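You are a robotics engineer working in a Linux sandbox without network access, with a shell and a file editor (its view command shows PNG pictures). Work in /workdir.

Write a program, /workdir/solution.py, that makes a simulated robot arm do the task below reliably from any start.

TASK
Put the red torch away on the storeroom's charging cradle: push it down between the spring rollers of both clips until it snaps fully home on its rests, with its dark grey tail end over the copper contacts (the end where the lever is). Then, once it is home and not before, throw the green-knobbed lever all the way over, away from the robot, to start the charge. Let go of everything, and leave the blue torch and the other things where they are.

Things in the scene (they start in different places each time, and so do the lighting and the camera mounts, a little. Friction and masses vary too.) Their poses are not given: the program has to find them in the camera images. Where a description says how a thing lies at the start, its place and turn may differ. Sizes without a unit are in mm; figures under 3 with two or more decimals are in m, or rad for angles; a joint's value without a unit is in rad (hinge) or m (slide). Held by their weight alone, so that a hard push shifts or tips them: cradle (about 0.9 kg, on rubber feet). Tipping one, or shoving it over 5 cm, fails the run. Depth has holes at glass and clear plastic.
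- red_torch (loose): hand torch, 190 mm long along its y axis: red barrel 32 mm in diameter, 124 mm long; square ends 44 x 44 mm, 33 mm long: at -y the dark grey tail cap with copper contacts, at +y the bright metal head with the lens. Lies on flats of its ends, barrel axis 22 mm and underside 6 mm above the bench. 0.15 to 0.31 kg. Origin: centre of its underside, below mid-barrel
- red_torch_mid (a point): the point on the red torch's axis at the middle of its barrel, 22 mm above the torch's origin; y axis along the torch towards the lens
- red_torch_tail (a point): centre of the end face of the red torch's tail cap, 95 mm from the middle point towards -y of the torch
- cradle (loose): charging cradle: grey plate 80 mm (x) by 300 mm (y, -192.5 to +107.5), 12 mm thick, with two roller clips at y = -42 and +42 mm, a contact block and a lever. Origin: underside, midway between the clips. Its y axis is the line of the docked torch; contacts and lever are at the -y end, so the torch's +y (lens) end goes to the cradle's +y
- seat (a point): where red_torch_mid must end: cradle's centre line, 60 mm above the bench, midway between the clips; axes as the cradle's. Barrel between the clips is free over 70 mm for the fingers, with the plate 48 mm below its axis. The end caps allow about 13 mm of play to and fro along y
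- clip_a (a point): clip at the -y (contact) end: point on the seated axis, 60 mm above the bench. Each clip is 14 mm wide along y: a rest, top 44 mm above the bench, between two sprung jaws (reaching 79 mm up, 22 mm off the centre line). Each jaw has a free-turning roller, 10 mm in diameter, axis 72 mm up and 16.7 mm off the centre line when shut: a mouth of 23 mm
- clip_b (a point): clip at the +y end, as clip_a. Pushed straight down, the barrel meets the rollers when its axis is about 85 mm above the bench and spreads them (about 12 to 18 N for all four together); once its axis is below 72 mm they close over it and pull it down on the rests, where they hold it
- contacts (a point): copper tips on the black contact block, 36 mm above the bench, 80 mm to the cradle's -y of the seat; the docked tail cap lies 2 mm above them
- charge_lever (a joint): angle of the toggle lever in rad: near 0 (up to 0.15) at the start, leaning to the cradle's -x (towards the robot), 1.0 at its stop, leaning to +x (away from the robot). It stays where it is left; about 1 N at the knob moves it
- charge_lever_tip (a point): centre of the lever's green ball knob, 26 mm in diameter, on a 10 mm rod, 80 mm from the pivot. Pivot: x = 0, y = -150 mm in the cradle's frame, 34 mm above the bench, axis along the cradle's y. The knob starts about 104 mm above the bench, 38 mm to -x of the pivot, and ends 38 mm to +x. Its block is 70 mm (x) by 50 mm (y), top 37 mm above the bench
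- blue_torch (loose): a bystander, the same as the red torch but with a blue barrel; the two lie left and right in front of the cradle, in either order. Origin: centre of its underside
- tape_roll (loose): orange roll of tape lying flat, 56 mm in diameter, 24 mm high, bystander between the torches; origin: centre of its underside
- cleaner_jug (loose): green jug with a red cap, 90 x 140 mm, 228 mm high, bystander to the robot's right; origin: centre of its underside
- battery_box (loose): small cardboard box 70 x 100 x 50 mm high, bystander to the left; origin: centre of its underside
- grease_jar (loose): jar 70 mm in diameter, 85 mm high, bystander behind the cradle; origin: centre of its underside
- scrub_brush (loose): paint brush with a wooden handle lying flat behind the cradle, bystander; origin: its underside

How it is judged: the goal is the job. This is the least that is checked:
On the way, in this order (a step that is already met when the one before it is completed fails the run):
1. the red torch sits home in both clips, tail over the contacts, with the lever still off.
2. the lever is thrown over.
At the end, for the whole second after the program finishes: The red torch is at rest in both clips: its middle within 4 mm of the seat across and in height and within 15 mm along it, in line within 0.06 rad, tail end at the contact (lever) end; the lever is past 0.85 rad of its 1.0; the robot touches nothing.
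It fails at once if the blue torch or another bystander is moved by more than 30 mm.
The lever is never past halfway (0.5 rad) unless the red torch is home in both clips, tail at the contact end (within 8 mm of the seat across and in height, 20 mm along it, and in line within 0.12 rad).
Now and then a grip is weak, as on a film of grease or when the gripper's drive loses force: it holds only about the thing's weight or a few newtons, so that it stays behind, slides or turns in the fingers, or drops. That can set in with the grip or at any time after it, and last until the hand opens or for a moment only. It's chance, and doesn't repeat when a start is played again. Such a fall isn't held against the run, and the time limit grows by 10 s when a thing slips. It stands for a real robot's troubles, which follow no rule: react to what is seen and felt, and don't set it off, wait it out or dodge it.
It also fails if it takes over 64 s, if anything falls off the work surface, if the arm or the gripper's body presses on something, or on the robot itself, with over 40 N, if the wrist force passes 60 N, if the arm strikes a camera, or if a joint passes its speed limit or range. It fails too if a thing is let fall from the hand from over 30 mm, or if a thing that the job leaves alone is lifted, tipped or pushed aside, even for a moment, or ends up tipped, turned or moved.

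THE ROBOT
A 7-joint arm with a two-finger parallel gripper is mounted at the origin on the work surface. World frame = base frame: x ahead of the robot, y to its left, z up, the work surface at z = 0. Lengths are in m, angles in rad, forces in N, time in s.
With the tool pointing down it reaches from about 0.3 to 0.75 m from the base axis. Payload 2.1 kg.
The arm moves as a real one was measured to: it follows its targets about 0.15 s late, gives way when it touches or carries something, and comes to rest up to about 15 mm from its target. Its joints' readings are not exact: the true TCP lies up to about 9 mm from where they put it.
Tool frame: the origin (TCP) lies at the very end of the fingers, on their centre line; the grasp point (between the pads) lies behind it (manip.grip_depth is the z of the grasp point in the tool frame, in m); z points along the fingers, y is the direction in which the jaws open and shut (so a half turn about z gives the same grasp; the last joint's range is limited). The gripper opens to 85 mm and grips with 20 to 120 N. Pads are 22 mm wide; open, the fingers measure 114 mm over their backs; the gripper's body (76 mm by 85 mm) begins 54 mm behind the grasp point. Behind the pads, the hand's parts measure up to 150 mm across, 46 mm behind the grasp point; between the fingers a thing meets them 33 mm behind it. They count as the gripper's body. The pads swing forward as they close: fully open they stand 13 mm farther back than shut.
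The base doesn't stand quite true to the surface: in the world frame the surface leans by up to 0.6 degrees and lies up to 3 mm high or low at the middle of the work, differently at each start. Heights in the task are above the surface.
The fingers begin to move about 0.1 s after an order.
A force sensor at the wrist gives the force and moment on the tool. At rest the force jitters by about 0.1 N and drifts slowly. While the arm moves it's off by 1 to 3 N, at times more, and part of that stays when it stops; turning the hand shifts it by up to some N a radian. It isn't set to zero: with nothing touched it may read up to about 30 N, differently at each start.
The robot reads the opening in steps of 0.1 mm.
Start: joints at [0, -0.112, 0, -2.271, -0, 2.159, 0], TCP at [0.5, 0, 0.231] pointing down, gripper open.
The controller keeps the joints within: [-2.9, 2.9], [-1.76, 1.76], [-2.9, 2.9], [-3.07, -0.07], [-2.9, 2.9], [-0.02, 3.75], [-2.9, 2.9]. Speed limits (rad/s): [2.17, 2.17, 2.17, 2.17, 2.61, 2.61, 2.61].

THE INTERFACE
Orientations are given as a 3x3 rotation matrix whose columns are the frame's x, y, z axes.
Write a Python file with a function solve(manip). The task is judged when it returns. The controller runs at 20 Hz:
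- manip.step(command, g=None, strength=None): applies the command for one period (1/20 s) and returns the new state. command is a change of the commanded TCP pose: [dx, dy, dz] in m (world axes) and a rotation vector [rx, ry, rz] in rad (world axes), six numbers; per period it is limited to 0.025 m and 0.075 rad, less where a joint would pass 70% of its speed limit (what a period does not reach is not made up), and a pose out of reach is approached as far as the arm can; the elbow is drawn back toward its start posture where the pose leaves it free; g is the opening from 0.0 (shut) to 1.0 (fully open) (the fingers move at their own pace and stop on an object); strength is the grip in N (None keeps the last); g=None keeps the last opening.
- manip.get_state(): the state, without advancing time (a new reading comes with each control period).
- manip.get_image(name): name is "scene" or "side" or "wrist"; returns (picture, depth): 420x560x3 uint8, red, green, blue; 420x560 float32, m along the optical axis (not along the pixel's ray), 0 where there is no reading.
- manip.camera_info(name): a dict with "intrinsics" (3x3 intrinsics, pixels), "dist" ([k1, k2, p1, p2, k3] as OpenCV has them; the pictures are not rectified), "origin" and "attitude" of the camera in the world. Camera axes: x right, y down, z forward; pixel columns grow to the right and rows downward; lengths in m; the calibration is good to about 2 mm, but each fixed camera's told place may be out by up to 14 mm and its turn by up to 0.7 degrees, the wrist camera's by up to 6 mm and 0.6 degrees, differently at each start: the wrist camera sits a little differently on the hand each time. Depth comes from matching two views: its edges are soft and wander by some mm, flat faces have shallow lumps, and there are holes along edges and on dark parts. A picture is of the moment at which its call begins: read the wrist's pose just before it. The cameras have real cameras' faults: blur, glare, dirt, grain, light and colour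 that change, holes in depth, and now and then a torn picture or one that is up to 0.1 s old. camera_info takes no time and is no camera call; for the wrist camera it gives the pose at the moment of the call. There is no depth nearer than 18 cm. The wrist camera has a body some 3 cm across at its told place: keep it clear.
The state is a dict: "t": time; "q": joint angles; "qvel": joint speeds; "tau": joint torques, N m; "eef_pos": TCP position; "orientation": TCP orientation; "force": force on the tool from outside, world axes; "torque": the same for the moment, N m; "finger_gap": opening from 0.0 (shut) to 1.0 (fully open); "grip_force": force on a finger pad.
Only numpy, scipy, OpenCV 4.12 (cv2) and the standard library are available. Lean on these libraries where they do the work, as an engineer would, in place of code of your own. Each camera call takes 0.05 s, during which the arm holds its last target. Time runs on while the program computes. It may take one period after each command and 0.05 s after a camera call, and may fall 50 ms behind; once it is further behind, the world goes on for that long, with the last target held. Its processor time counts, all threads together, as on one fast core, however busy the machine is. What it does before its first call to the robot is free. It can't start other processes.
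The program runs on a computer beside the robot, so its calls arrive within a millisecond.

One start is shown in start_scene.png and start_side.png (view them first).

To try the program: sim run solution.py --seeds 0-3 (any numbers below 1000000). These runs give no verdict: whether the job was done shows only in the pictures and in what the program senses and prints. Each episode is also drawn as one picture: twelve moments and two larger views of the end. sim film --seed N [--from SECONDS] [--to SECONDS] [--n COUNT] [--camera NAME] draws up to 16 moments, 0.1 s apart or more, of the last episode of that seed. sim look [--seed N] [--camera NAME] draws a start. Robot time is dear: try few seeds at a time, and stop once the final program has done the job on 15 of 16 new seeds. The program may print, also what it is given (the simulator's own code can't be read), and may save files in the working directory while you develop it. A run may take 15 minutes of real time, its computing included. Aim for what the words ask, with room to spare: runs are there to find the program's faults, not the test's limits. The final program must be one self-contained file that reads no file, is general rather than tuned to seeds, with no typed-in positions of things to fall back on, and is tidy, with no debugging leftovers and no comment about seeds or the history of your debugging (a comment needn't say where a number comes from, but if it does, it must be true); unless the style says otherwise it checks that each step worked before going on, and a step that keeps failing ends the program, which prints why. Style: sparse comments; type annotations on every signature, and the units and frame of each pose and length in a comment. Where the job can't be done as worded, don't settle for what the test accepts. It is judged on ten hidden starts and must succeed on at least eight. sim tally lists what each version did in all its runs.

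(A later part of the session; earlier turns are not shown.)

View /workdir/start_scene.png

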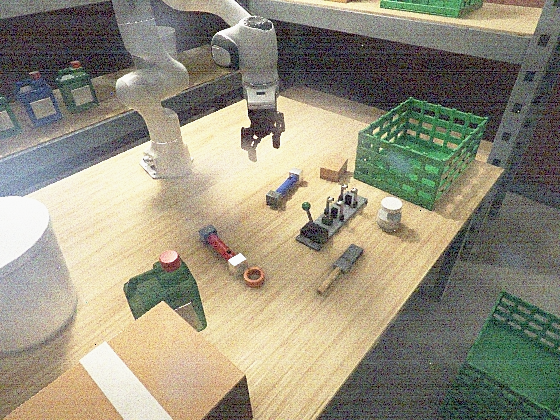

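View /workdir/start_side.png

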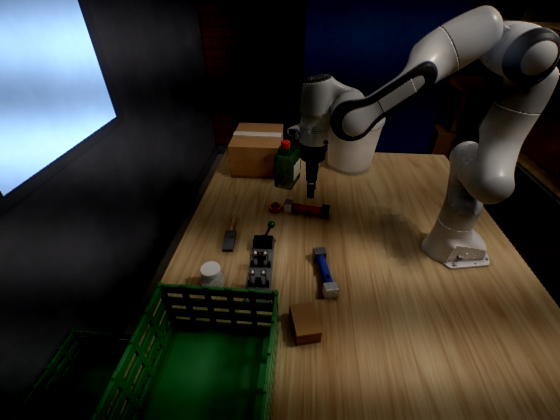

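```bash
cd /workdir; python3 -c "import matplotlib" ; cat > tr.py <<'E'
import pickle,sys,numpy as np
from solution import *
np.set_printoptions(precision=1,suppress=True,linewidth=200,floatmode='fixed',sign=' ')
log,ims=pickle.load(open(sys.argv[1],'rb')); a,b=float(sys.argv[2]),float(sys.argv[3]); k=int(sys.argv[4]) if len(sys.argv)>4 else 1
for st,p,yaw,trim,zero,g,sl in log[::k]:
    if a<=st['t']<=b: print('%.2f'%st['t'],'tcp',st['eef_pos']*1e3,'err',(st['eef_pos']-p)*1e3,'rot',turn_between(hand(yaw,sl),st['orientation'])*1e3,'trim',trim[:3]*1e3,'F',st['force']-zero,'gap %.1f %.0f'%(st['finger_gap']*85,st['grip_force']))
E
cat > ims.py <<'E'
import pickle,sys,numpy as np,cv2
log,ims=pickle.load(open(sys.argv[1],'rb')); I=[]
for n,st,ci,im,d in ims:
    i=im[...,::-1].copy(); cv2.putText(i,'%.1f'%st['t'],(5,20),0,.7,(255,255,255),2); I.append(cv2.resize(i,(420,315)))
while len(I)%4: I.append(I[0]*0)
cv2.imwrite('pics/ims.png',np.vstack([np.hstack(I[i:i+4]) for i in range(0,len(I),4)]))
E
python3 tr.py data/r1799219039604.pkl 11 17.5 2;python3 tr.py data/r1799219039604.pkl 17.5 21.3;  python3 tr.py data/r1799219039604.pkl 24 32 2; python3 ims.py data/r1799219039604.pkl
```

View /workdir/pics/ims.png

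View /workdir/pics/film_6_0.png

```text
11.05 tcp [ 459.5 -198.1   73.7] err [ 5.4 -3.7 -0.6] rot [-11.8 -10.3   4.4] trim [ 1.2 -1.9  5.0] F [ -2.5   5.1 -11.8] gap 56.0 0
11.15 tcp [ 459.2 -198.2   73.8] err [ 5.1 -3.8 -0.5] rot [-11.8 -10.3   3.9] trim [-0.4 -0.8  5.2] F [ -2.8   4.9 -12.2] gap 56.0 0
11.25 tcp [ 458.1 -198.0   73.7] err [ 4.1 -3.6 -0.6] rot [-11.4  -9.4   3.5] trim [-1.8  0.4  5.3] F [ -2.8   4.9 -12.0] gap 56.0 0
11.35 tcp [ 456.9 -197.6   73.6] err [ 2.9 -3.1 -0.7] rot [-10.9  -8.6   3.3] trim [-3.0  1.4  5.5] F [ -3.1   4.9 -12.1] gap 56.0 0
11.45 tcp [ 455.9 -197.1   73.7] err [ 1.8 -2.6 -0.6] rot [-10.1  -7.8   2.8] trim [-3.7  2.3  5.7] F [ -2.9   4.9 -12.3] gap 56.0 0
11.55 tcp [ 454.9 -196.4   74.0] err [ 0.8 -2.0 -0.3] rot [-8.2 -6.0  1.6] trim [-4.2  3.0  5.9] F [ -2.6   5.3 -11.8] gap 56.0 0
11.65 tcp [ 454.2 -195.8   74.4] err [ 0.1 -1.3  0.1] rot [-5.7 -4.1  0.7] trim [-4.4  3.6  5.9] F [ -2.6   5.1 -11.3] gap 56.0 0
11.75 tcp [ 453.7 -195.0   74.6] err [-0.4 -0.6  0.3] rot [-3.3 -2.5  0.1] trim [-4.4  3.9  5.9] F [ -2.3   4.5 -11.6] gap 56.0 0
11.85 tcp [ 453.4 -194.3   74.6] err [-0.7  0.1  2.3] rot [-1.5 -1.2 -0.2] trim [-4.2  4.1  5.8] F [-0.1 -0.0  0.1] gap 56.0 0
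11.95 tcp [ 453.2 -193.9   74.4] err [-0.9  0.6  7.7] rot [-0.2 -0.5 -0.4] trim [-4.0  4.0  5.7] F [ 0.9 -0.1 -0.4] gap 56.0 0
12.05 tcp [ 451.5 -193.0   73.2] err [-2.6  1.4 14.4] rot [ 1.7  2.3 -0.4] trim [-3.7  3.8  5.4] F [ 0.1  0.1 -0.4] gap 56.0 0
12.15 tcp [ 448.0 -191.5   69.9] err [-6.1  2.9 20.6] rot [ 5.5  9.6 -0.2] trim [-2.7  3.3  4.1] F [ 0.6  0.0  0.4] gap 56.0 0
12.25 tcp [ 444.5 -190.0   63.1] err [-9.6  4.5 23.8] rot [ 10.5  20.5   0.3] trim [-0.5  2.2  1.8] F [-0.5  1.2  0.9] gap 56.0 0
12.35 tcp [ 444.0 -189.8   52.6] err [-10.0   4.6  22.7] rot [ 11.4  22.6   0.6] trim [ 2.4  0.9 -0.9] F [ 0.3  0.8  0.5] gap 56.0 0
12.45 tcp [ 444.9 -190.2   39.1] err [-9.2  4.2 17.2] rot [  9.6  19.2   0.9] trim [ 5.4 -0.5 -3.1] F [-1.2  0.4  0.7] gap 56.0 0
12.55 tcp [ 446.8 -191.1   26.0] err [-7.3  3.3  9.7] rot [  6.4  13.6   1.2] trim [ 8.0 -1.7 -4.2] F [-0.5  1.0  0.2] gap 56.0 0
12.65 tcp [ 450.0 -192.6   16.2] err [-4.1  1.8  1.9] rot [ 3.3  7.7  1.1] trim [10.0 -2.6 -4.0] F [-0.1  0.5 -0.4] gap 56.0 0
12.75 tcp [ 453.6 -194.3   10.9] err [-0.5  0.1 -3.4] rot [ 0.7  2.4  0.9] trim [11.0 -3.0 -3.1] F [-0.7  0.1 -0.2] gap 56.0 0
12.85 tcp [ 456.5 -195.7   10.4] err [ 2.5 -1.2 -3.9] rot [-1.0 -1.6  0.7] trim [10.9 -2.9 -1.9] F [-0.2  0.2 -0.4] gap 56.0 0
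12.95 tcp [ 458.6 -196.5   11.6] err [ 4.6 -2.1 -2.7] rot [-2.2 -5.2  0.6] trim [10.0 -2.5 -0.8] F [ 0.1 -0.3  0.1] gap 56.0 0
13.05 tcp [ 459.1 -196.7   11.8] err [ 5.0 -2.2 -2.5] rot [-2.4 -6.0  0.6] trim [ 8.5 -1.9 -0.1] F [-0.0 -0.1 -0.1] gap 56.0 0
13.15 tcp [ 459.2 -196.6   11.8] err [ 5.1 -2.2 -2.5] rot [-2.3 -6.0  0.7] trim [ 7.0 -1.2  0.7] F [ 0.3 -0.1 -0.1] gap 56.0 0
13.25 tcp [ 459.2 -196.6   11.8] err [ 5.1 -2.1 -2.5] rot [-2.2 -6.1  0.8] trim [ 5.5 -0.5  1.4] F [ 0.1 -0.1  0.2] gap 56.0 0
13.35 tcp [ 459.2 -196.5   11.8] err [ 5.1 -2.1 -2.5] rot [-2.1 -6.1  0.7] trim [ 4.0  0.1  2.2] F [ 0.1 -0.1  0.1] gap 56.0 0
13.45 tcp [ 458.8 -196.4   11.6] err [ 4.8 -2.0 -2.7] rot [-1.8 -5.6  0.7] trim [ 2.4  0.7  2.9] F [-0.4  0.3  0.6] gap 42.9 0
13.55 tcp [ 457.6 -195.6   11.7] err [ 3.5 -1.2 -2.6] rot [-1.1 -4.6  1.0] trim [ 1.1  1.2  3.8] F [-0.4  1.2 -2.3] gap 29.6 79
13.70 tcp [ 455.7 -195.0   11.7] err [ 1.6 -0.6 -4.7] rot [-0.3 -2.9  0.5] trim [ 0.1  1.6  4.4] F [ 0.0 -0.0 -2.6] gap 29.6 79
13.80 tcp [ 455.4 -194.9   11.9] err [  1.3  -0.6 -19.3] rot [-0.2 -2.9  0.4] trim [-0.3  1.8  5.2] F [-0.3 -0.2 -3.1] gap 29.6 79
13.90 tcp [ 457.6 -195.7   16.7] err [  3.5  -2.3 -38.5] rot [-2.9 -9.6  0.4] trim [-0.8  1.9  6.0] F [-1.0 -0.0 -4.4] gap 29.6 79
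14.00 tcp [ 460.4 -196.5   32.5] err [  6.3  -5.3 -49.8] rot [ -4.2 -15.7   0.7] trim [-2.1  2.4  8.1] F [-0.2  0.7 -4.0] gap 29.6 79
14.10 tcp [ 462.6 -195.8   60.7] err [  8.6  -8.7 -46.3] rot [ -3.1 -19.4   2.5] trim [-4.2  3.3 11.1] F [-0.2  0.3 -2.2] gap 29.6 79
14.20 tcp [ 462.4 -192.5   95.1] err [  8.3 -11.2 -30.8] rot [ -0.2 -20.1   7.3] trim [-6.8  4.3 13.0] F [ 0.4 -0.1 -2.0] gap 29.6 79
14.30 tcp [ 458.8 -185.9  126.3] err [  4.7 -11.6 -11.4] rot [  3.9 -16.3  12.8] trim [-9.1  5.1 12.3] F [ 0.1  0.3 -0.1] gap 29.6 79
14.40 tcp [ 453.8 -177.3  146.5] err [-0.3 -9.9  3.2] rot [ 7.6 -9.2 13.8] trim [-10.1   5.4   9.1] F [ 0.4 -1.3  0.0] gap 29.6 79
14.50 tcp [ 449.1 -167.8  153.0] err [-5.0 -5.7  8.1] rot [10.4 -1.0 12.0] trim [-9.7  5.0  5.0] F [-0.4  1.0  0.0] gap 29.6 79
14.60 tcp [ 445.9 -159.5  149.8] err [-8.1  0.5  4.8] rot [ 13.2   8.3   8.4] trim [-7.9  4.0  1.9] F [ 0.1  1.0 -2.5] gap 29.6 79
14.75 tcp [ 442.5 -153.4  145.0] err [-11.6   6.6  -0.0] rot [ 16.3  19.9 -41.5] trim [-5.0  2.1  0.9] F [-0.6  0.7 -2.7] gap 29.6 79
14.85 tcp [ 442.3 -153.3  144.4] err [-11.8   6.7  -0.6] rot [  15.3   22.0 -142.1] trim [-1.5 -0.0  1.0] F [-0.2 -0.0 -2.5] gap 29.6 79
14.95 tcp [ 443.1 -154.1  144.7] err [-11.0   5.9  -0.3] rot [  11.7   21.3 -218.2] trim [ 2.0 -2.0  1.2] F [-1.0 -0.3 -2.6] gap 29.6 79
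15.05 tcp [ 446.0 -155.6  145.5] err [-8.1  4.4  0.5] rot [   8.0   15.3 -230.0] trim [ 5.1 -3.6  1.2] F [-1.2 -1.1 -1.3] gap 29.6 79
15.15 tcp [ 449.3 -157.0  145.8] err [-4.7  3.0  0.8] rot [   5.7    8.8 -164.6] trim [ 7.2 -4.8  1.0] F [-2.2 -0.7 -2.4] gap 29.6 79
15.30 tcp [ 452.9 -158.5  145.0] err [-4.8 -1.3 -0.5] rot [  4.0   3.3 -45.9] trim [ 8.3 -5.6  0.8] F [-1.6 -2.3 -2.7] gap 29.6 79
15.40 tcp [ 455.0 -158.9  144.8] err [-13.0  -9.0  -2.0] rot [  2.4   1.5 -10.0] trim [ 8.5 -6.0  0.9] F [-2.4 -3.0 -2.6] gap 29.6 79
15.50 tcp [ 461.3 -155.9  146.2] err [-22.4 -17.0  -2.1] rot [-0.2 -2.9 10.8] trim [ 8.5 -5.9  0.9] F [-2.7 -4.0 -2.3] gap 29.6 79
15.60 tcp [ 474.6 -147.1  149.2] err [-28.8 -21.1  -0.5] rot [ -3.0 -12.6  34.6] trim [ 8.8 -5.3  0.8] F [-2.1 -4.2 -2.1] gap 29.6 79
15.70 tcp [ 493.9 -133.2  152.2] err [-32.2 -20.8   2.0] rot [ -5.0 -25.1  48.6] trim [ 8.9 -4.7  0.2] F [-2.4 -2.9 -1.9] gap 29.6 79
15.80 tcp [ 517.2 -117.3  153.8] err [-33.1 -18.0   4.2] rot [ -6.2 -37.3  49.5] trim [ 8.5 -4.7 -0.8] F [-1.7 -1.8 -2.1] gap 29.6 79
15.90 tcp [ 540.9 -102.1  153.1] err [-34.2 -14.4   5.6] rot [ -4.9 -39.3  41.8] trim [ 7.6 -5.4 -1.9] F [-1.3 -1.8 -2.7] gap 29.6 79
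16.00 tcp [564.4 -89.9 150.5] err [-35.1 -11.5   6.7] rot [ -1.9 -32.6  29.6] trim [ 6.9 -6.5 -2.7] F [-1.9 -1.8 -1.3] gap 29.6 79
16.10 tcp [587.8 -81.2 146.2] err [-34.7  -9.7   7.5] rot [  1.2 -22.5  16.2] trim [ 6.5 -7.4 -3.2] F [-0.8 -2.1 -2.1] gap 29.6 79
16.20 tcp [610.7 -74.8 140.4] err [-32.8  -7.6   7.8] rot [  4.1 -11.8   5.2] trim [ 6.5 -7.7 -3.2] F [-1.5 -2.7 -3.0] gap 29.6 79
16.30 tcp [632.5 -70.2 133.4] err [-29.3  -5.1   7.6] rot [ 6.7 -2.6 -2.7] trim [ 6.6 -7.6 -2.8] F [-0.9 -3.0 -2.6] gap 29.6 79
16.40 tcp [652.4 -67.0 125.9] err [-24.5  -2.4   6.6] rot [ 8.8  4.6 -7.1] trim [ 6.9 -7.3 -2.0] F [-2.2 -2.8 -2.0] gap 29.6 79
16.50 tcp [669.4 -65.6 118.6] err [-18.8  -0.5   4.9] rot [ 9.7  9.6 -9.0] trim [ 7.1 -7.0 -0.9] F [-0.7 -1.7 -2.3] gap 29.6 79
16.60 tcp [683.3 -66.1 112.2] err [-12.1  -0.2   2.4] rot [ 8.7 12.7 -9.0] trim [ 7.1 -6.7  0.3] F [-1.3 -2.3 -2.4] gap 29.6 79
16.70 tcp [693.7 -67.2 107.5] err [-4.3 -1.0 -0.9] rot [ 6.8 13.9 -8.3] trim [ 7.0 -6.3  1.5] F [-1.4 -1.8 -2.8] gap 29.6 79
16.80 tcp [700.1 -67.7 105.1] err [ 2.2 -1.5 -3.2] rot [ 4.5 13.9 -7.3] trim [ 6.5 -5.8  2.7] F [-0.5 -2.3 -2.8] gap 29.6 79
16.90 tcp [702.7 -67.4 105.4] err [ 4.7 -1.3 -2.9] rot [ 2.4 13.1 -6.0] trim [ 5.5 -5.3  3.7] F [-0.4 -2.3 -2.5] gap 29.6 79
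17.00 tcp [703.7 -66.8 106.5] err [ 5.7 -0.6 -1.8] rot [ 0.5 11.4 -4.4] trim [ 4.0 -4.9  4.5] F [-1.2 -2.6 -2.0] gap 29.6 79
17.10 tcp [703.8 -66.5 106.6] err [ 5.8 -0.3 -1.8] rot [-1.0 11.4 -3.5] trim [ 2.2 -4.8  5.1] F [-1.3 -2.0 -2.0] gap 29.6 79
17.20 tcp [703.7 -66.6 106.5] err [ 5.8 -0.5 -1.8] rot [-2.5 11.7 -3.3] trim [ 0.5 -4.7  5.6] F [-1.4 -2.5 -2.1] gap 29.6 79
17.30 tcp [703.4 -67.1 106.4] err [ 5.4 -1.0 -2.0] rot [-3.8 12.3 -3.6] trim [-1.3 -4.5  6.2] F [-1.6 -2.5 -2.4] gap 29.6 79
17.40 tcp [701.9 -67.5 106.4] err [ 3.9 -1.3 -1.9] rot [-4.8 14.3 -3.8] trim [-2.8 -4.2  6.7] F [-1.7 -2.6 -2.5] gap 29.6 79
17.50 tcp [699.5 -67.6 107.1] err [ 1.5 -1.5 -1.3] rot [-5.7 16.7 -3.8] trim [-3.8 -3.8  7.3] F [-1.7 -2.7 -2.7] gap 29.6 79
17.50 tcp [699.5 -67.6 107.1] err [ 1.5 -1.5 -1.3] rot [-5.7 16.7 -3.8] trim [-3.8 -3.8  7.3] F [-1.7 -2.7 -2.7] gap 29.6 79
17.55 tcp [698.2 -67.5 107.6] err [ 0.2 -1.4 -0.8] rot [-6.1 17.9 -3.7] trim [-4.0 -3.6  7.5] F [-1.5 -2.2 -3.3] gap 29.6 79
17.60 tcp [696.9 -67.5 108.3] err [-1.0 -1.3 -0.1] rot [-6.5 18.8 -3.6] trim [-4.1 -3.4  7.6] F [-1.8 -2.3 -3.3] gap 29.6 79
17.65 tcp [695.7 -67.4 108.8] err [-2.3 -1.3  0.5] rot [-6.8 19.8 -3.5] trim [-3.9 -3.2  7.6] F [-1.7 -2.3 -3.1] gap 29.6 79
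17.70 tcp [694.6 -67.4 109.4] err [-3.3 -1.2  1.1] rot [-7.2 20.3 -3.3] trim [-3.6 -3.0  7.5] F [-2.2 -2.1 -2.5] gap 29.6 79
17.75 tcp [694.0 -67.3 109.8] err [-4.0 -1.2  1.5] rot [-7.5 19.6 -3.2] trim [-3.1 -2.8  7.4] F [-2.0 -2.0 -2.4] gap 29.6 79
17.80 tcp [693.7 -67.3 110.0] err [-4.2 -1.1  1.7] rot [-7.9 17.9 -3.0] trim [-2.5 -2.6  7.2] F [-1.8 -1.7 -2.1] gap 29.6 79
17.85 tcp [693.8 -67.3 110.0] err [-4.2 -1.1  1.7] rot [-8.2 15.4 -3.0] trim [-1.8 -2.5  6.9] F [-1.9 -1.6 -2.7] gap 29.6 79
17.90 tcp [694.0 -67.3 109.8] err [-4.0 -1.1  1.4] rot [-8.5 12.8 -2.9] trim [-1.2 -2.3  6.7] F [-1.7 -1.6 -2.4] gap 29.6 79
18.00 tcp [694.8 -67.4 109.0] err [-3.2 -1.3  0.6] rot [-9.0  7.6 -2.9] trim [-0.6 -2.1  6.5] F [-1.5 -1.8 -2.3] gap 29.6 79
18.05 tcp [695.1 -67.5 108.6] err [-2.9 -1.3  0.3] rot [-9.1  5.9 -2.9] trim [-0.2 -1.9  6.4] F [-1.4 -2.1 -2.1] gap 29.6 79
18.10 tcp [695.3 -67.5 108.4] err [-2.6 -1.4  0.1] rot [-9.2  4.4 -3.0] trim [ 0.3 -1.7  6.3] F [-1.4 -2.3 -2.3] gap 29.6 79
18.15 tcp [695.7 -67.5 108.4] err [-2.3 -1.4  1.8] rot [-9.3  2.9 -2.9] trim [ 0.7 -1.5  6.3] F [ 0.1 -0.1 -0.2] gap 29.6 79
18.20 tcp [696.0 -67.6 108.4] err [-2.0 -1.5  3.5] rot [-9.4  1.6 -3.0] trim [ 1.0 -1.3  6.3] F [-0.1 -0.2 -0.3] gap 29.6 79
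18.25 tcp [696.2 -67.6 108.3] err [-1.7 -1.5  5.2] rot [-9.4  0.5 -3.0] trim [ 1.3 -1.1  6.3] F [-0.3 -0.4  0.2] gap 29.6 79
18.30 tcp [696.1 -67.6 107.7] err [-1.8 -1.4  6.4] rot [-9.4  0.0 -3.0] trim [ 1.6 -0.9  6.3] F [ 0.7 -0.4  0.2] gap 29.6 79
18.35 tcp [695.8 -67.5 106.8] err [-2.2 -1.4  7.2] rot [-9.4 -0.2 -2.8] trim [ 1.8 -0.7  6.3] F [ 0.2 -0.5  0.1] gap 29.6 79
18.40 tcp [695.3 -67.4 105.7] err [-2.7 -1.2  7.8] rot [-9.3 -0.1 -2.7] trim [ 2.2 -0.5  6.3] F [ 0.2 -0.2  0.0] gap 29.6 79
18.45 tcp [694.6 -67.4 104.4] err [-3.3 -1.2  8.3] rot [-9.2  0.2 -2.8] trim [ 2.6 -0.3  6.3] F [-0.4 -0.4  0.1] gap 29.6 79
18.50 tcp [694.1 -67.3 103.2] err [-3.9 -1.1  8.8] rot [-9.0  0.4 -2.7] trim [ 3.1 -0.1  6.3] F [-0.3 -0.5  0.1] gap 29.6 79
18.55 tcp [693.6 -67.2 102.0] err [-4.4 -1.0  9.4] rot [-8.3  0.4 -2.6] trim [ 3.7  0.1  6.3] F [-0.3 -0.0  0.4] gap 29.6 79
18.60 tcp [693.3 -66.9 100.9] err [-4.7 -0.8 10.0] rot [-7.2  0.3 -2.4] trim [ 4.3  0.2  6.3] F [-0.8  0.1  0.2] gap 29.6 79
18.65 tcp [693.3 -66.8  99.6] err [-4.7 -0.6 10.5] rot [-6.0  0.0 -2.1] trim [ 5.0  0.3  6.3] F [-0.4  0.3 -0.5] gap 29.6 79
18.70 tcp [693.4 -66.6  98.1] err [-4.5 -0.5 10.8] rot [-4.8 -0.3 -1.8] trim [ 5.7  0.4  6.3] F [ 0.1 -0.3 -0.1] gap 29.6 79
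18.75 tcp [693.7 -66.4  96.4] err [-4.3 -0.3 10.8] rot [-3.6 -0.7 -1.4] trim [ 6.4  0.5  6.3] F [-0.3 -0.3  0.1] gap 29.6 79
18.80 tcp [693.9 -66.4  94.5] err [-4.1 -0.2 10.6] rot [-2.4 -1.0 -1.2] trim [ 7.0  0.5  6.3] F [-0.2  0.4 -0.1] gap 29.6 79
18.85 tcp [694.1 -66.2  92.4] err [-3.9 -0.0 10.3] rot [-1.4 -1.3 -0.9] trim [ 7.7  0.6  6.3] F [-0.2  0.0 -0.3] gap 29.6 79
18.90 tcp [694.2 -66.1  90.4] err [-3.7  0.1 10.0] rot [-0.5 -1.4 -0.7] trim [ 8.2  0.6  6.3] F [ 0.3 -0.3 -0.4] gap 29.6 79
18.95 tcp [694.4 -66.0  88.3] err [-3.6  0.1  9.7] rot [ 0.2 -1.5 -0.4] trim [ 8.8  0.6  6.3] F [ 0.2 -0.1 -0.5] gap 29.6 79
19.00 tcp [694.6 -65.9  86.4] err [-3.4  0.2  9.6] rot [ 0.7 -1.6 -0.1] trim [ 9.3  0.6  6.3] F [-0.4 -1.0 -0.4] gap 29.6 79
19.05 tcp [694.8 -65.9  84.7] err [-3.2  0.2  9.6] rot [ 1.1 -1.7 -0.0] trim [ 9.8  0.5  6.3] F [ 0.1 -0.6 -0.1] gap 29.6 79
19.10 tcp [695.1 -65.9  83.1] err [-2.8  0.3  9.7] rot [ 1.3 -1.7  0.2] trim [ 10.3   0.5   6.3] F [ 0.0 -0.3  0.1] gap 29.6 79
19.15 tcp [695.6 -65.9  81.5] err [-2.4  0.3  9.9] rot [ 1.4 -1.8  0.3] trim [ 10.7   0.4   6.3] F [-0.0 -0.4 -0.1] gap 29.6 79
19.20 tcp [696.0 -65.9  80.0] err [-1.9  0.3 10.1] rot [ 1.4 -1.8  0.3] trim [ 11.1   0.4   6.3] F [-0.4 -0.1  0.2] gap 29.6 79
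19.25 tcp [697.0 -65.9  78.6] err [-1.0  0.3 10.5] rot [ 1.2 -3.2  0.5] trim [ 11.4   0.3   6.3] F [ 0.1 -0.2  0.8] gap 29.6 79
19.30 tcp [698.0 -66.1  77.4] err [  0.0   0.1  11.0] rot [ 0.8 -4.5  0.5] trim [ 11.5   0.3   6.3] F [ 0.2 -0.3  0.7] gap 29.6 79
19.35 tcp [698.7 -66.1  76.5] err [  0.7   0.0  11.9] rot [ 0.9 -5.0  0.0] trim [ 11.5   0.3   6.3] F [-4.4 -0.2  6.8] gap 29.6 80
19.40 tcp [698.7 -66.2  76.5] err [ 1.5 -0.1 13.6] rot [ 1.0 -5.0 -0.5] trim [ 11.4   0.3   6.3] F [-5.8 -0.2  6.6] gap 29.6 80
19.45 tcp [698.7 -66.1  76.4] err [ 2.2 -0.2 15.3] rot [ 1.0 -5.0 -0.6] trim [ 11.3   0.3   6.3] F [-6.1  0.2  7.8] gap 29.6 80
19.50 tcp [698.7 -66.1  76.3] err [ 3.0 -0.2 17.0] rot [ 0.8 -4.7 -0.6] trim [ 11.2   0.3   6.3] F [-5.8  0.1  9.0] gap 29.6 80
19.55 tcp [698.6 -66.1  76.2] err [ 3.7 -0.4 18.6] rot [ 0.5 -4.6 -0.6] trim [ 11.1   0.3   6.3] F [-5.1 -0.1 10.0] gap 29.6 80
19.60 tcp [698.6 -66.2  76.1] err [ 4.4 -0.5 20.2] rot [ 0.1 -4.3 -0.5] trim [ 10.9   0.3   6.3] F [-4.3  0.1 11.4] gap 29.6 80
19.65 tcp [698.5 -66.1  75.9] err [ 5.0 -0.6 21.8] rot [-0.2 -4.1 -0.3] trim [ 10.6   0.3   6.3] F [-3.7 -0.0 12.6] gap 29.6 80
19.70 tcp [698.4 -66.2  75.8] err [ 5.5 -0.7 23.5] rot [-0.5 -3.8 -0.3] trim [ 10.1   0.4   6.3] F [-2.8 -0.2 13.3] gap 29.6 80
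19.75 tcp [698.3 -66.1  75.7] err [ 5.7 -0.7 25.1] rot [-0.7 -3.5 -0.2] trim [ 9.6  0.4  6.3] F [-2.2 -0.4 14.6] gap 29.6 81
19.80 tcp [698.3 -66.2  75.5] err [ 5.9 -0.8 26.7] rot [-0.9 -3.5 -0.0] trim [ 9.0  0.5  6.3] F [-1.6 -0.1 15.8] gap 29.6 81
19.85 tcp [698.3 -66.1  75.3] err [ 6.0 -0.7 28.2] rot [-0.9 -4.0  0.3] trim [ 8.3  0.6  6.3] F [-1.5 -0.7 16.4] gap 29.6 81
19.90 tcp [698.3 -66.1  74.8] err [ 6.1 -0.8 29.5] rot [-0.9 -5.0  0.0] trim [ 7.5  0.7  6.3] F [-1.4 -0.6 16.8] gap 29.6 81
19.95 tcp [698.1 -66.1  73.8] err [ 6.0 -0.7 30.2] rot [-0.6 -5.7 -0.1] trim [ 6.6  0.8  6.3] F [-0.6 -1.1 16.2] gap 29.6 81
20.00 tcp [697.7 -66.0  71.9] err [ 5.6 -0.6 30.1] rot [-0.3 -6.1 -0.2] trim [ 5.7  0.9  6.3] F [ 0.9 -0.5 13.8] gap 29.6 81
20.05 tcp [697.2 -65.9  68.9] err [ 5.0 -0.5 28.8] rot [-0.1 -6.4 -0.3] trim [ 4.9  1.0  6.3] F [ 1.7 -1.0  9.6] gap 29.6 80
20.10 tcp [696.5 -65.7  64.3] err [ 4.2 -0.3 25.9] rot [ 0.2 -6.3 -0.3] trim [ 4.2  1.1  6.3] F [ 4.0 -1.7  4.1] gap 29.6 80
20.15 tcp [695.6 -65.5  57.5] err [ 2.6 -0.1 20.9] rot [ 0.4 -5.3 -0.1] trim [ 3.5  1.1  6.3] F [ 5.0 -1.6 -2.6] gap 29.6 79
20.20 tcp [694.9 -65.3  51.2] err [  1.1   0.3  16.4] rot [ 0.7 -3.9  0.5] trim [ 3.0  1.1  6.3] F [-18.6   0.1  31.6] gap 29.6 83
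20.30 tcp [695.4 -65.3  51.6] err [  1.5   0.3  14.1] rot [ 0.2 -5.9  1.7] trim [ 2.7  1.2  6.3] F [ 1.5 -0.6  8.9] gap 29.6 81
20.35 tcp [695.4 -65.3  51.6] err [  1.3   0.2  11.3] rot [-0.1 -5.8  1.9] trim [ 2.4  1.2  6.4] F [ 1.5 -0.6  8.8] gap 29.6 81
20.40 tcp [695.5 -65.2  51.7] err [ 1.2  0.2  8.6] rot [-0.2 -5.9  1.9] trim [ 2.2  1.2  6.4] F [ 0.9 -0.7  8.6] gap 29.6 81
20.45 tcp [695.6 -65.2  51.8] err [ 1.1  0.1  6.0] rot [-0.4 -6.1  2.0] trim [ 2.1  1.2  6.4] F [ 0.3 -0.6  7.5] gap 29.6 81
20.50 tcp [695.6 -65.2  51.8] err [ 1.0  0.1  3.3] rot [-0.5 -6.2  2.0] trim [ 2.0  1.2  6.4] F [-0.3 -0.6  6.2] gap 29.6 81
20.55 tcp [695.8 -65.3  51.9] err [ 0.9 -0.0  0.7] rot [-0.6 -6.5  2.0] trim [ 1.9  1.2  6.4] F [-1.3 -0.6  4.8] gap 29.6 81
20.60 tcp [695.8 -65.2  52.0] err [ 1.0  0.0  0.8] rot [-0.8 -6.6  2.2] trim [ 1.6  1.2  5.1] F [-1.1 -0.6  2.9] gap 29.6 81
20.65 tcp [695.8 -65.3  52.0] err [ 1.0 -0.0  0.8] rot [-1.0 -6.6  2.2] trim [ 1.4  1.1  4.1] F [-1.3 -0.4  2.2] gap 29.6 81
20.70 tcp [695.6 -65.4  51.8] err [ 0.8 -0.1  0.6] rot [-1.1 -6.1  2.0] trim [ 1.3  1.1  3.6] F [-0.5 -0.3  1.0] gap 35.5 0
20.75 tcp [695.8 -65.2  51.9] err [ 0.9  0.0  0.7] rot [-0.7 -6.5  1.7] trim [ 1.2  1.2  3.5] F [ 0.3 -0.3  2.4] gap 42.7 0
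20.80 tcp [695.8 -65.1  51.9] err [ 1.0  0.2  0.7] rot [-0.3 -6.6  1.3] trim [ 1.0  1.1  3.4] F [-0.2 -0.3  2.1] gap 50.2 0
20.85 tcp [695.8 -64.9  51.9] err [ 1.0  0.3  0.7] rot [-0.0 -6.6  1.1] trim [ 0.9  1.1  3.3] F [-0.1 -0.4  2.5] gap 55.7 0
20.90 tcp [695.8 -64.9  51.9] err [ 1.0  0.4  0.7] rot [ 0.2 -6.5  0.9] trim [ 0.7  1.1  3.2] F [-0.1 -0.2  1.9] gap 56.0 0
20.95 tcp [695.8 -64.9  51.9] err [ 1.0  0.4 -0.7] rot [ 0.1 -6.5  0.7] trim [ 0.6  1.0  3.1] F [-0.1 -0.1  2.3] gap 56.0 0
21.00 tcp [695.8 -65.0  51.9] err [ 1.0  0.3 -4.5] rot [ 0.1 -6.6  0.5] trim [ 0.4  1.0  3.0] F [-0.5 -0.3  2.2] gap 56.0 0
21.05 tcp [695.9 -65.1  52.0] err [  1.0   0.2 -10.1] rot [ 0.0 -6.8  0.3] trim [ 0.3  0.9  2.9] F [-0.4 -0.3  1.9] gap 56.0 0
21.10 tcp [696.5 -65.2  52.7] err [  1.7   0.0 -16.7] rot [-0.2 -8.1  0.2] trim [ 0.1  0.9  2.7] F [-0.2 -0.0  1.6] gap 56.0 0
21.15 tcp [697.5 -65.4  54.5] err [  2.6  -0.2 -23.0] rot [-0.6 -9.8  0.1] trim [-0.1  0.9  2.7] F [ 0.1  0.1  0.9] gap 56.0 0
21.20 tcp [698.7 -65.7  58.4] err [  3.8  -0.5 -27.8] rot [ -1.1 -11.2  -0.0] trim [-0.5  0.9  3.0] F [-0.0 -0.3  1.2] gap 56.0 0
21.25 tcp [699.8 -65.9  64.5] err [  5.0  -0.7 -30.4] rot [ -1.6 -12.1  -0.1] trim [-1.1  1.0  3.6] F [ 1.0 -0.3  0.8] gap 56.0 0
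21.30 tcp [700.8 -66.1  72.8] err [  5.9  -0.9 -30.2] rot [ -2.1 -12.5  -0.2] trim [-1.8  1.1  4.3] F [-0.4  1.0  0.4] gap 56.0 0
24.05 tcp [ 715.1 -107.5  191.2] err [ 23.6  13.8   0.9] rot [  5.8  28.8 -28.2] trim [-2.1  1.9  2.4] F [ 8.5  5.4  1.1] gap 5.5 0
24.15 tcp [ 703.4 -119.9  188.5] err [ 25.3  13.4   2.9] rot [ 10.6  33.8 -21.9] trim [-3.7  2.7  3.7] F [ 8.9  4.6  2.6] gap 0.0 0
24.25 tcp [ 689.8 -132.7  186.3] err [ 25.5  12.8   6.4] rot [ 13.5  31.3 -15.4] trim [-5.4  4.1  4.7] F [ 9.9  4.3  2.8] gap 0.0 0
24.35 tcp [ 674.4 -144.0  183.3] err [ 23.4  13.3   9.8] rot [14.8 25.6 -9.3] trim [-6.7  5.7  5.0] F [ 8.7  3.7  3.5] gap 0.0 0
24.45 tcp [ 658.0 -153.7  178.1] err [ 19.3  14.6  11.7] rot [14.5 19.2 -3.8] trim [-7.5  6.9  4.8] F [ 7.3  3.3  2.7] gap 0.0 0
24.55 tcp [ 642.1 -162.3  170.9] err [ 14.2  15.6  12.3] rot [ 12.6  12.4   0.5] trim [-7.4  7.3  4.4] F [ 8.5  4.1  2.8] gap 0.0 0
24.65 tcp [ 628.0 -170.3  162.4] err [  9.2  15.6  12.0] rot [ 9.8  5.6  3.3] trim [-6.4  6.9  4.2] F [ 7.1  4.4  2.6] gap 0.0 0
24.75 tcp [ 616.6 -177.9  153.6] err [  5.1  14.4  11.6] rot [ 6.6 -0.9  4.6] trim [-4.8  6.0  4.3] F [ 7.0  3.8  1.7] gap 0.0 0
24.85 tcp [ 608.3 -185.0  145.0] err [  2.2  12.2  11.5] rot [ 3.4 -6.2  5.0] trim [-2.8  4.7  4.6] F [ 8.2  3.8  1.7] gap 0.0 0
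24.95 tcp [ 602.9 -190.7  137.0] err [  0.5   9.8  11.5] rot [  1.1 -10.0   4.7] trim [-0.9  3.3  5.0] F [ 8.3  4.0  1.6] gap 0.0 0
25.05 tcp [ 598.8 -194.6  130.7] err [-1.3  7.9 12.6] rot [ -0.1 -12.1   4.2] trim [ 0.8  2.1  5.1] F [ 8.4  3.8  1.7] gap 0.0 0
25.15 tcp [ 595.8 -197.0  126.1] err [-3.1  6.6 14.3] rot [ -0.4 -13.1   3.6] trim [ 2.4  0.7  4.5] F [ 8.0  3.8  2.2] gap 0.0 0
25.25 tcp [ 594.5 -198.6  121.3] err [-3.9  5.5 14.5] rot [ -0.5 -12.6   3.1] trim [ 3.9 -0.7  2.9] F [ 8.7  3.0  2.7] gap 0.0 0
25.35 tcp [ 594.3 -199.9  115.1] err [-3.9  4.3 11.5] rot [ -0.7 -10.9   2.4] trim [ 5.4 -2.0  1.0] F [ 7.5  3.9  2.6] gap 0.0 0
25.45 tcp [ 594.2 -200.8  108.0] err [-4.0  3.4  5.5] rot [-1.2 -8.3  2.3] trim [ 6.6 -3.1 -0.6] F [ 8.2  4.2  1.7] gap 0.0 0
25.55 tcp [ 595.0 -201.8  103.0] err [-3.2  2.4  0.5] rot [-1.7 -6.1  2.8] trim [ 7.8 -4.1 -1.3] F [ 8.2  3.7  1.6] gap 0.0 0
25.65 tcp [ 597.1 -203.1  101.4] err [-1.2  1.1 -1.1] rot [-2.5 -6.3  3.5] trim [ 8.6 -4.7 -1.2] F [ 8.4  4.1  1.9] gap 0.0 0
25.75 tcp [ 599.6 -204.3  101.9] err [ 1.3 -0.1 -0.5] rot [-3.7 -9.4  4.1] trim [ 8.8 -5.0 -0.9] F [ 8.1  4.1  3.0] gap 0.0 0
25.85 tcp [ 601.2 -205.2  102.7] err [ 3.0 -1.0  0.3] rot [ -4.4 -12.1   4.5] trim [ 8.2 -4.8 -0.8] F [ 8.3  3.9  2.5] gap 0.0 0
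25.95 tcp [ 601.8 -205.4  103.0] err [ 3.5 -1.3  0.5] rot [ -4.3 -13.1   5.2] trim [ 7.3 -4.5 -1.0] F [ 8.4  4.2  2.6] gap 0.0 0
26.05 tcp [ 601.7 -205.4  102.8] err [ 3.5 -1.2  0.3] rot [ -3.9 -12.8   6.0] trim [ 6.2 -4.1 -1.1] F [ 8.2  4.2  2.6] gap 0.0 0
26.15 tcp [ 601.6 -205.3  102.4] err [ 3.4 -1.2 -0.0] rot [ -3.6 -12.4   6.9] trim [ 5.2 -3.8 -1.2] F [ 8.3  3.8  2.4] gap 0.0 0
26.25 tcp [ 601.5 -205.3  102.1] err [ 3.3 -1.1 -0.4] rot [ -3.2 -11.9   7.7] trim [ 4.2 -3.4 -1.1] F [ 8.4  4.1  2.4] gap 0.0 0
26.35 tcp [ 601.4 -205.2  101.9] err [ 3.2 -1.1 -0.5] rot [ -3.0 -11.7   8.5] trim [ 3.2 -3.1 -1.0] F [ 8.3  4.0  2.3] gap 0.0 0
26.45 tcp [ 601.3 -205.1  101.8] err [ 3.0 -1.0 -0.6] rot [ -2.5 -11.0   9.2] trim [ 2.2 -2.8 -0.9] F [ 8.2  3.9  2.2] gap 0.0 0
26.55 tcp [ 600.5 -204.9  101.5] err [ 2.3 -0.8 -0.9] rot [-1.4 -8.5  9.8] trim [ 1.4 -2.5 -0.7] F [ 8.3  3.8  1.9] gap 0.0 0
26.65 tcp [ 599.7 -204.6  101.2] err [ 1.5 -0.5 -1.2] rot [-0.2 -5.6 10.0] trim [ 0.8 -2.3 -0.4] F [ 8.3  3.9  2.1] gap 0.0 0
26.75 tcp [ 599.0 -204.4  101.0] err [ 0.8 -0.2 -1.5] rot [ 0.4 -3.0  8.6] trim [ 0.4 -2.2  0.0] F [ 8.2  3.7  2.0] gap 0.0 0
26.85 tcp [ 598.7 -204.3  101.0] err [-0.0 -0.1 -1.4] rot [ 0.7 -1.3  6.2] trim [ 0.2 -2.1  0.5] F [-0.4  0.1  0.1] gap 0.0 0
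26.95 tcp [ 598.8 -204.2  101.4] err [-3.3  0.5 -1.1] rot [ 0.6 -0.2  3.9] trim [ 0.0 -2.1  0.9] F [-0.1 -0.2 -0.2] gap 0.0 0
27.05 tcp [ 599.7 -204.1  102.7] err [-7.2  1.2  0.2] rot [ 0.4 -0.5  1.8] trim [-0.1 -2.1  1.1] F [-0.3 -0.1 -0.0] gap 0.0 0
27.15 tcp [ 602.5 -204.0  104.8] err [-8.7  1.9  2.3] rot [ 0.0 -2.1  0.6] trim [ 0.1 -2.2  0.9] F [ 0.2 -0.1  0.3] gap 0.0 0
27.25 tcp [ 606.5 -204.2  105.9] err [-6.6  1.9  3.5] rot [-0.4 -3.3 -0.2] trim [ 0.8 -2.6  0.1] F [ 0.4  0.1 -0.0] gap 0.0 0
27.35 tcp [ 610.2 -204.7  105.1] err [-4.0  1.5  2.1] rot [-0.5 -2.6 -0.6] trim [ 1.6 -3.0 -0.9] F [ 0.6  0.4 -0.0] gap 0.0 0
27.45 tcp [ 612.5 -205.6  103.2] err [-3.8  0.9 -0.9] rot [-0.5 -0.5 -0.9] trim [ 2.2 -3.3 -1.6] F [ 0.2  0.3  0.4] gap 0.0 0
27.55 tcp [ 613.6 -206.2  102.4] err [-4.8  0.6 -2.8] rot [ 1.0  5.0 -0.8] trim [ 2.5 -3.4 -1.6] F [-2.2  1.3  1.5] gap 0.0 1
27.65 tcp [ 615.4 -206.4  103.8] err [-5.2  0.6 -2.3] rot [ 1.9  6.8 -0.5] trim [ 3.0 -3.5 -1.3] F [-1.4  0.6  0.5] gap 0.0 1
27.75 tcp [ 618.2 -206.8  105.6] err [-4.6  0.5 -1.5] rot [ 1.4  5.1 -0.2] trim [ 3.6 -3.6 -1.1] F [-1.5  0.4  1.1] gap 0.0 1
27.85 tcp [ 620.8 -207.2  107.1] err [-4.2  0.4 -0.7] rot [ 0.8  3.5 -0.0] trim [ 3.9 -3.6 -1.1] F [-2.2  0.7  1.4] gap 0.0 1
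27.95 tcp [ 623.3 -207.5  108.4] err [-4.0  0.4 -0.2] rot [ 0.3  2.4  0.2] trim [ 4.2 -3.6 -1.3] F [-1.7  0.2  1.7] gap 0.0 1
28.05 tcp [ 625.7 -207.9  109.3] err [-3.8  0.3  0.0] rot [-0.0  1.1  0.2] trim [ 4.3 -3.6 -1.6] F [-1.5  0.6  1.9] gap 0.0 1
28.15 tcp [ 628.3 -208.2  109.7] err [-3.6  0.4 -0.2] rot [-0.3  0.1  0.2] trim [ 4.4 -3.5 -1.9] F [-0.9  0.7  0.7] gap 0.0 1
28.25 tcp [ 630.8 -208.4  109.8] err [-3.4  0.4 -0.7] rot [-0.4 -0.5  0.3] trim [ 4.5 -3.5 -2.1] F [-1.4  0.4  0.6] gap 0.0 1
28.35 tcp [ 633.3 -208.7  109.9] err [-3.2  0.4 -1.1] rot [-0.6 -0.9  0.2] trim [ 4.5 -3.5 -2.1] F [-1.1  0.6  1.1] gap 0.0 1
28.45 tcp [ 635.7 -209.1  110.2] err [-3.1  0.4 -1.2] rot [-0.6 -1.0  0.2] trim [ 4.4 -3.5 -2.0] F [-1.3  0.6  1.0] gap 0.0 1
28.55 tcp [ 638.1 -209.4  110.7] err [-3.1  0.4 -1.0] rot [-0.5 -1.0  0.2] trim [ 4.2 -3.4 -1.8] F [-0.9  0.3  0.7] gap 0.0 1
28.65 tcp [ 640.4 -209.7  111.3] err [-3.1  0.4 -0.8] rot [-0.4 -0.9  0.1] trim [ 4.1 -3.4 -1.7] F [-0.2  0.4  1.1] gap 0.0 1
28.75 tcp [ 642.7 -210.0  111.8] err [-3.2  0.3 -0.5] rot [-0.4 -0.7  0.1] trim [ 4.0 -3.4 -1.6] F [-1.2  0.6  1.1] gap 0.0 1
28.85 tcp [ 644.9 -210.3  112.1] err [-3.4  0.4 -0.3] rot [-0.2 -0.4  0.0] trim [ 3.9 -3.3 -1.6] F [-0.9  0.6  0.7] gap 0.0 0
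28.95 tcp [ 647.2 -210.6  112.3] err [-3.5  0.4 -0.2] rot [-0.3 -0.2  0.1] trim [ 3.9 -3.3 -1.6] F [-0.7  0.7  1.2] gap 0.0 0
29.05 tcp [ 649.5 -210.9  112.3] err [-3.6  0.4 -0.1] rot [-0.3 -0.0 -0.0] trim [ 3.8 -3.3 -1.6] F [-1.0  0.6  1.0] gap 0.0 0
29.15 tcp [ 651.9 -211.2  112.3] err [-3.6  0.5 -0.1] rot [-0.2  0.1  0.1] trim [ 3.8 -3.3 -1.5] F [-0.5 -0.1  0.9] gap 0.0 0
29.25 tcp [ 654.3 -211.5  112.2] err [-3.5  0.4  0.0] rot [-0.2  0.1  0.0] trim [ 3.8 -3.3 -1.5] F [-1.1  0.4  0.7] gap 0.0 0
29.35 tcp [ 656.7 -211.8  112.1] err [-3.5  0.4  0.2] rot [-0.3  0.1  0.0] trim [ 3.8 -3.3 -1.4] F [-0.6  0.6  1.5] gap 0.0 0
29.45 tcp [ 659.0 -212.1  111.9] err [-3.6  0.4  0.3] rot [-0.2  0.2  0.1] trim [ 3.8 -3.3 -1.4] F [-0.8  0.5  0.8] gap 0.0 0
29.55 tcp [ 661.4 -212.4  111.7] err [-3.5  0.5  0.4] rot [-0.2  0.2  0.1] trim [ 3.8 -3.2 -1.4] F [-0.9  0.8  0.4] gap 0.0 0
29.65 tcp [ 663.7 -212.7  111.3] err [-3.5  0.4  0.5] rot [-0.2  0.3  0.1] trim [ 3.8 -3.2 -1.3] F [-0.5  0.6 -0.1] gap 0.0 0
29.75 tcp [ 666.1 -212.9  111.0] err [-3.5  0.5  0.6] rot [-0.2  0.2  0.2] trim [ 3.8 -3.2 -1.3] F [-0.3  1.1  0.7] gap 0.0 0
29.85 tcp [ 668.4 -213.3  110.5] err [-3.5  0.5  0.7] rot [-0.2  0.2  0.2] trim [ 3.8 -3.2 -1.2] F [-0.2  1.1  0.4] gap 0.0 0
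29.95 tcp [ 670.7 -213.6  110.0] err [-3.4  0.4  0.9] rot [-0.2  0.2  0.1] trim [ 3.8 -3.2 -1.2] F [-0.7  0.8  0.4] gap 0.0 0
30.05 tcp [ 673.0 -213.9  109.4] err [-3.4  0.5  1.0] rot [-0.2  0.3  0.2] trim [ 3.8 -3.2 -1.2] F [-0.2  0.6  0.6] gap 0.0 0
30.15 tcp [ 675.3 -214.2  108.7] err [-3.4  0.4  1.1] rot [-0.2  0.4  0.1] trim [ 3.8 -3.2 -1.1] F [-0.8  0.3  1.1] gap 0.0 0
30.25 tcp [ 677.6 -214.5  107.9] err [-3.4  0.5  1.2] rot [-0.2  0.4  0.2] trim [ 3.8 -3.2 -1.1] F [-0.6  0.7  0.5] gap 0.0 0
30.35 tcp [ 679.8 -214.8  107.1] err [-3.3  0.4  1.3] rot [-0.2  0.4  0.1] trim [ 3.8 -3.2 -1.1] F [-0.0  0.5  0.1] gap 0.0 0
30.45 tcp [ 682.0 -215.1  106.2] err [-3.3  0.4  1.4] rot [-0.2  0.4  0.2] trim [ 3.8 -3.2 -1.1] F [-0.3  0.3  0.5] gap 0.0 0
30.55 tcp [ 684.2 -215.4  105.3] err [-3.3  0.4  1.5] rot [-0.3  0.5  0.1] trim [ 3.8 -3.2 -1.1] F [-0.4 -0.2  0.6] gap 0.0 0
30.65 tcp [ 686.3 -215.7  104.3] err [-3.2  0.4  1.6] rot [-0.2  0.4  0.2] trim [ 3.8 -3.2 -1.0] F [-0.5  0.5  0.6] gap 0.0 0
30.75 tcp [ 688.4 -215.9  103.1] err [-3.2  0.4  1.7] rot [-0.1  0.9  0.2] trim [ 3.9 -3.2 -1.0] F [-2.9  1.2  2.9] gap 0.0 2
30.85 tcp [ 688.4 -215.8  102.5] err [-5.3  0.7  2.3] rot [ 1.3  7.0  0.3] trim [ 4.1 -3.2 -1.0] F [-3.0  1.3  3.2] gap 0.0 2
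30.95 tcp [ 688.5 -215.9  102.5] err [-6.1  0.8  2.9] rot [  2.4  11.6   0.3] trim [ 4.9 -3.3 -1.2] F [-4.6  1.1  4.3] gap 0.0 2
31.05 tcp [ 689.6 -216.0  102.4] err [-5.0  0.7  2.8] rot [  2.8  12.7   0.2] trim [ 6.2 -3.5 -1.8] F [-4.4  1.3  3.9] gap 0.0 2
31.15 tcp [ 690.8 -216.0  101.7] err [-3.9  0.7  2.1] rot [  2.8  12.0   0.3] trim [ 7.6 -3.7 -2.6] F [-4.2  1.2  4.1] gap 0.0 2
31.25 tcp [ 691.6 -216.0  100.7] err [-2.4  0.6  0.9] rot [  2.9  11.7   0.2] trim [ 8.7 -3.9 -3.2] F [-3.8  1.4  3.1] gap 0.0 2
31.35 tcp [ 692.0 -216.0  100.0] err [ 2.1  0.1 -1.2] rot [  3.1  11.8   0.1] trim [ 9.6 -4.1 -3.4] F [-3.6  1.4  3.2] gap 0.0 2
31.45 tcp [ 691.9 -216.1   99.9] err [ 7.5 -0.7 -3.1] rot [ 3.4 11.9 -0.1] trim [10.3 -4.3 -3.5] F [-4.0  2.0  3.6] gap 0.0 2
31.55 tcp [ 691.4 -216.2   99.4] err [11.0 -1.4 -4.9] rot [ 4.1 12.8 -0.7] trim [10.0 -4.4 -3.2] F [-3.6  2.1  3.9] gap 0.0 2
31.65 tcp [ 688.9 -216.6   98.3] err [ 9.1 -1.8 -7.4] rot [ 5.4 16.7 -2.3] trim [ 8.5 -4.1 -2.2] F [-3.6  2.2  3.2] gap 0.0 2
31.75 tcp [ 687.7 -217.3   98.7] err [  7.9  -2.8 -15.3] rot [ 4.5 13.4 -3.7] trim [ 6.4 -3.6 -0.5] F [-0.6  1.1 -0.4] gap 0.0 0
31.85 tcp [ 687.7 -218.1  102.5] err [  7.2  -5.5 -25.5] rot [ 2.1  6.6 -4.6] trim [ 4.0 -2.8  1.3] F [-0.2  1.0 -1.5] gap 0.0 0
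31.95 tcp [ 688.8 -217.9  114.0] err [  6.5 -10.4 -30.8] rot [-1.4 -5.3 -3.4] trim [ 1.6 -1.7  3.3] F [-1.4 -0.1 -2.0] gap 0.0 0
Traceback (most recent call last):
  File "<string>", line 1, in <module>
    import matplotlib
ModuleNotFoundError: No module named 'matplotlib'
```

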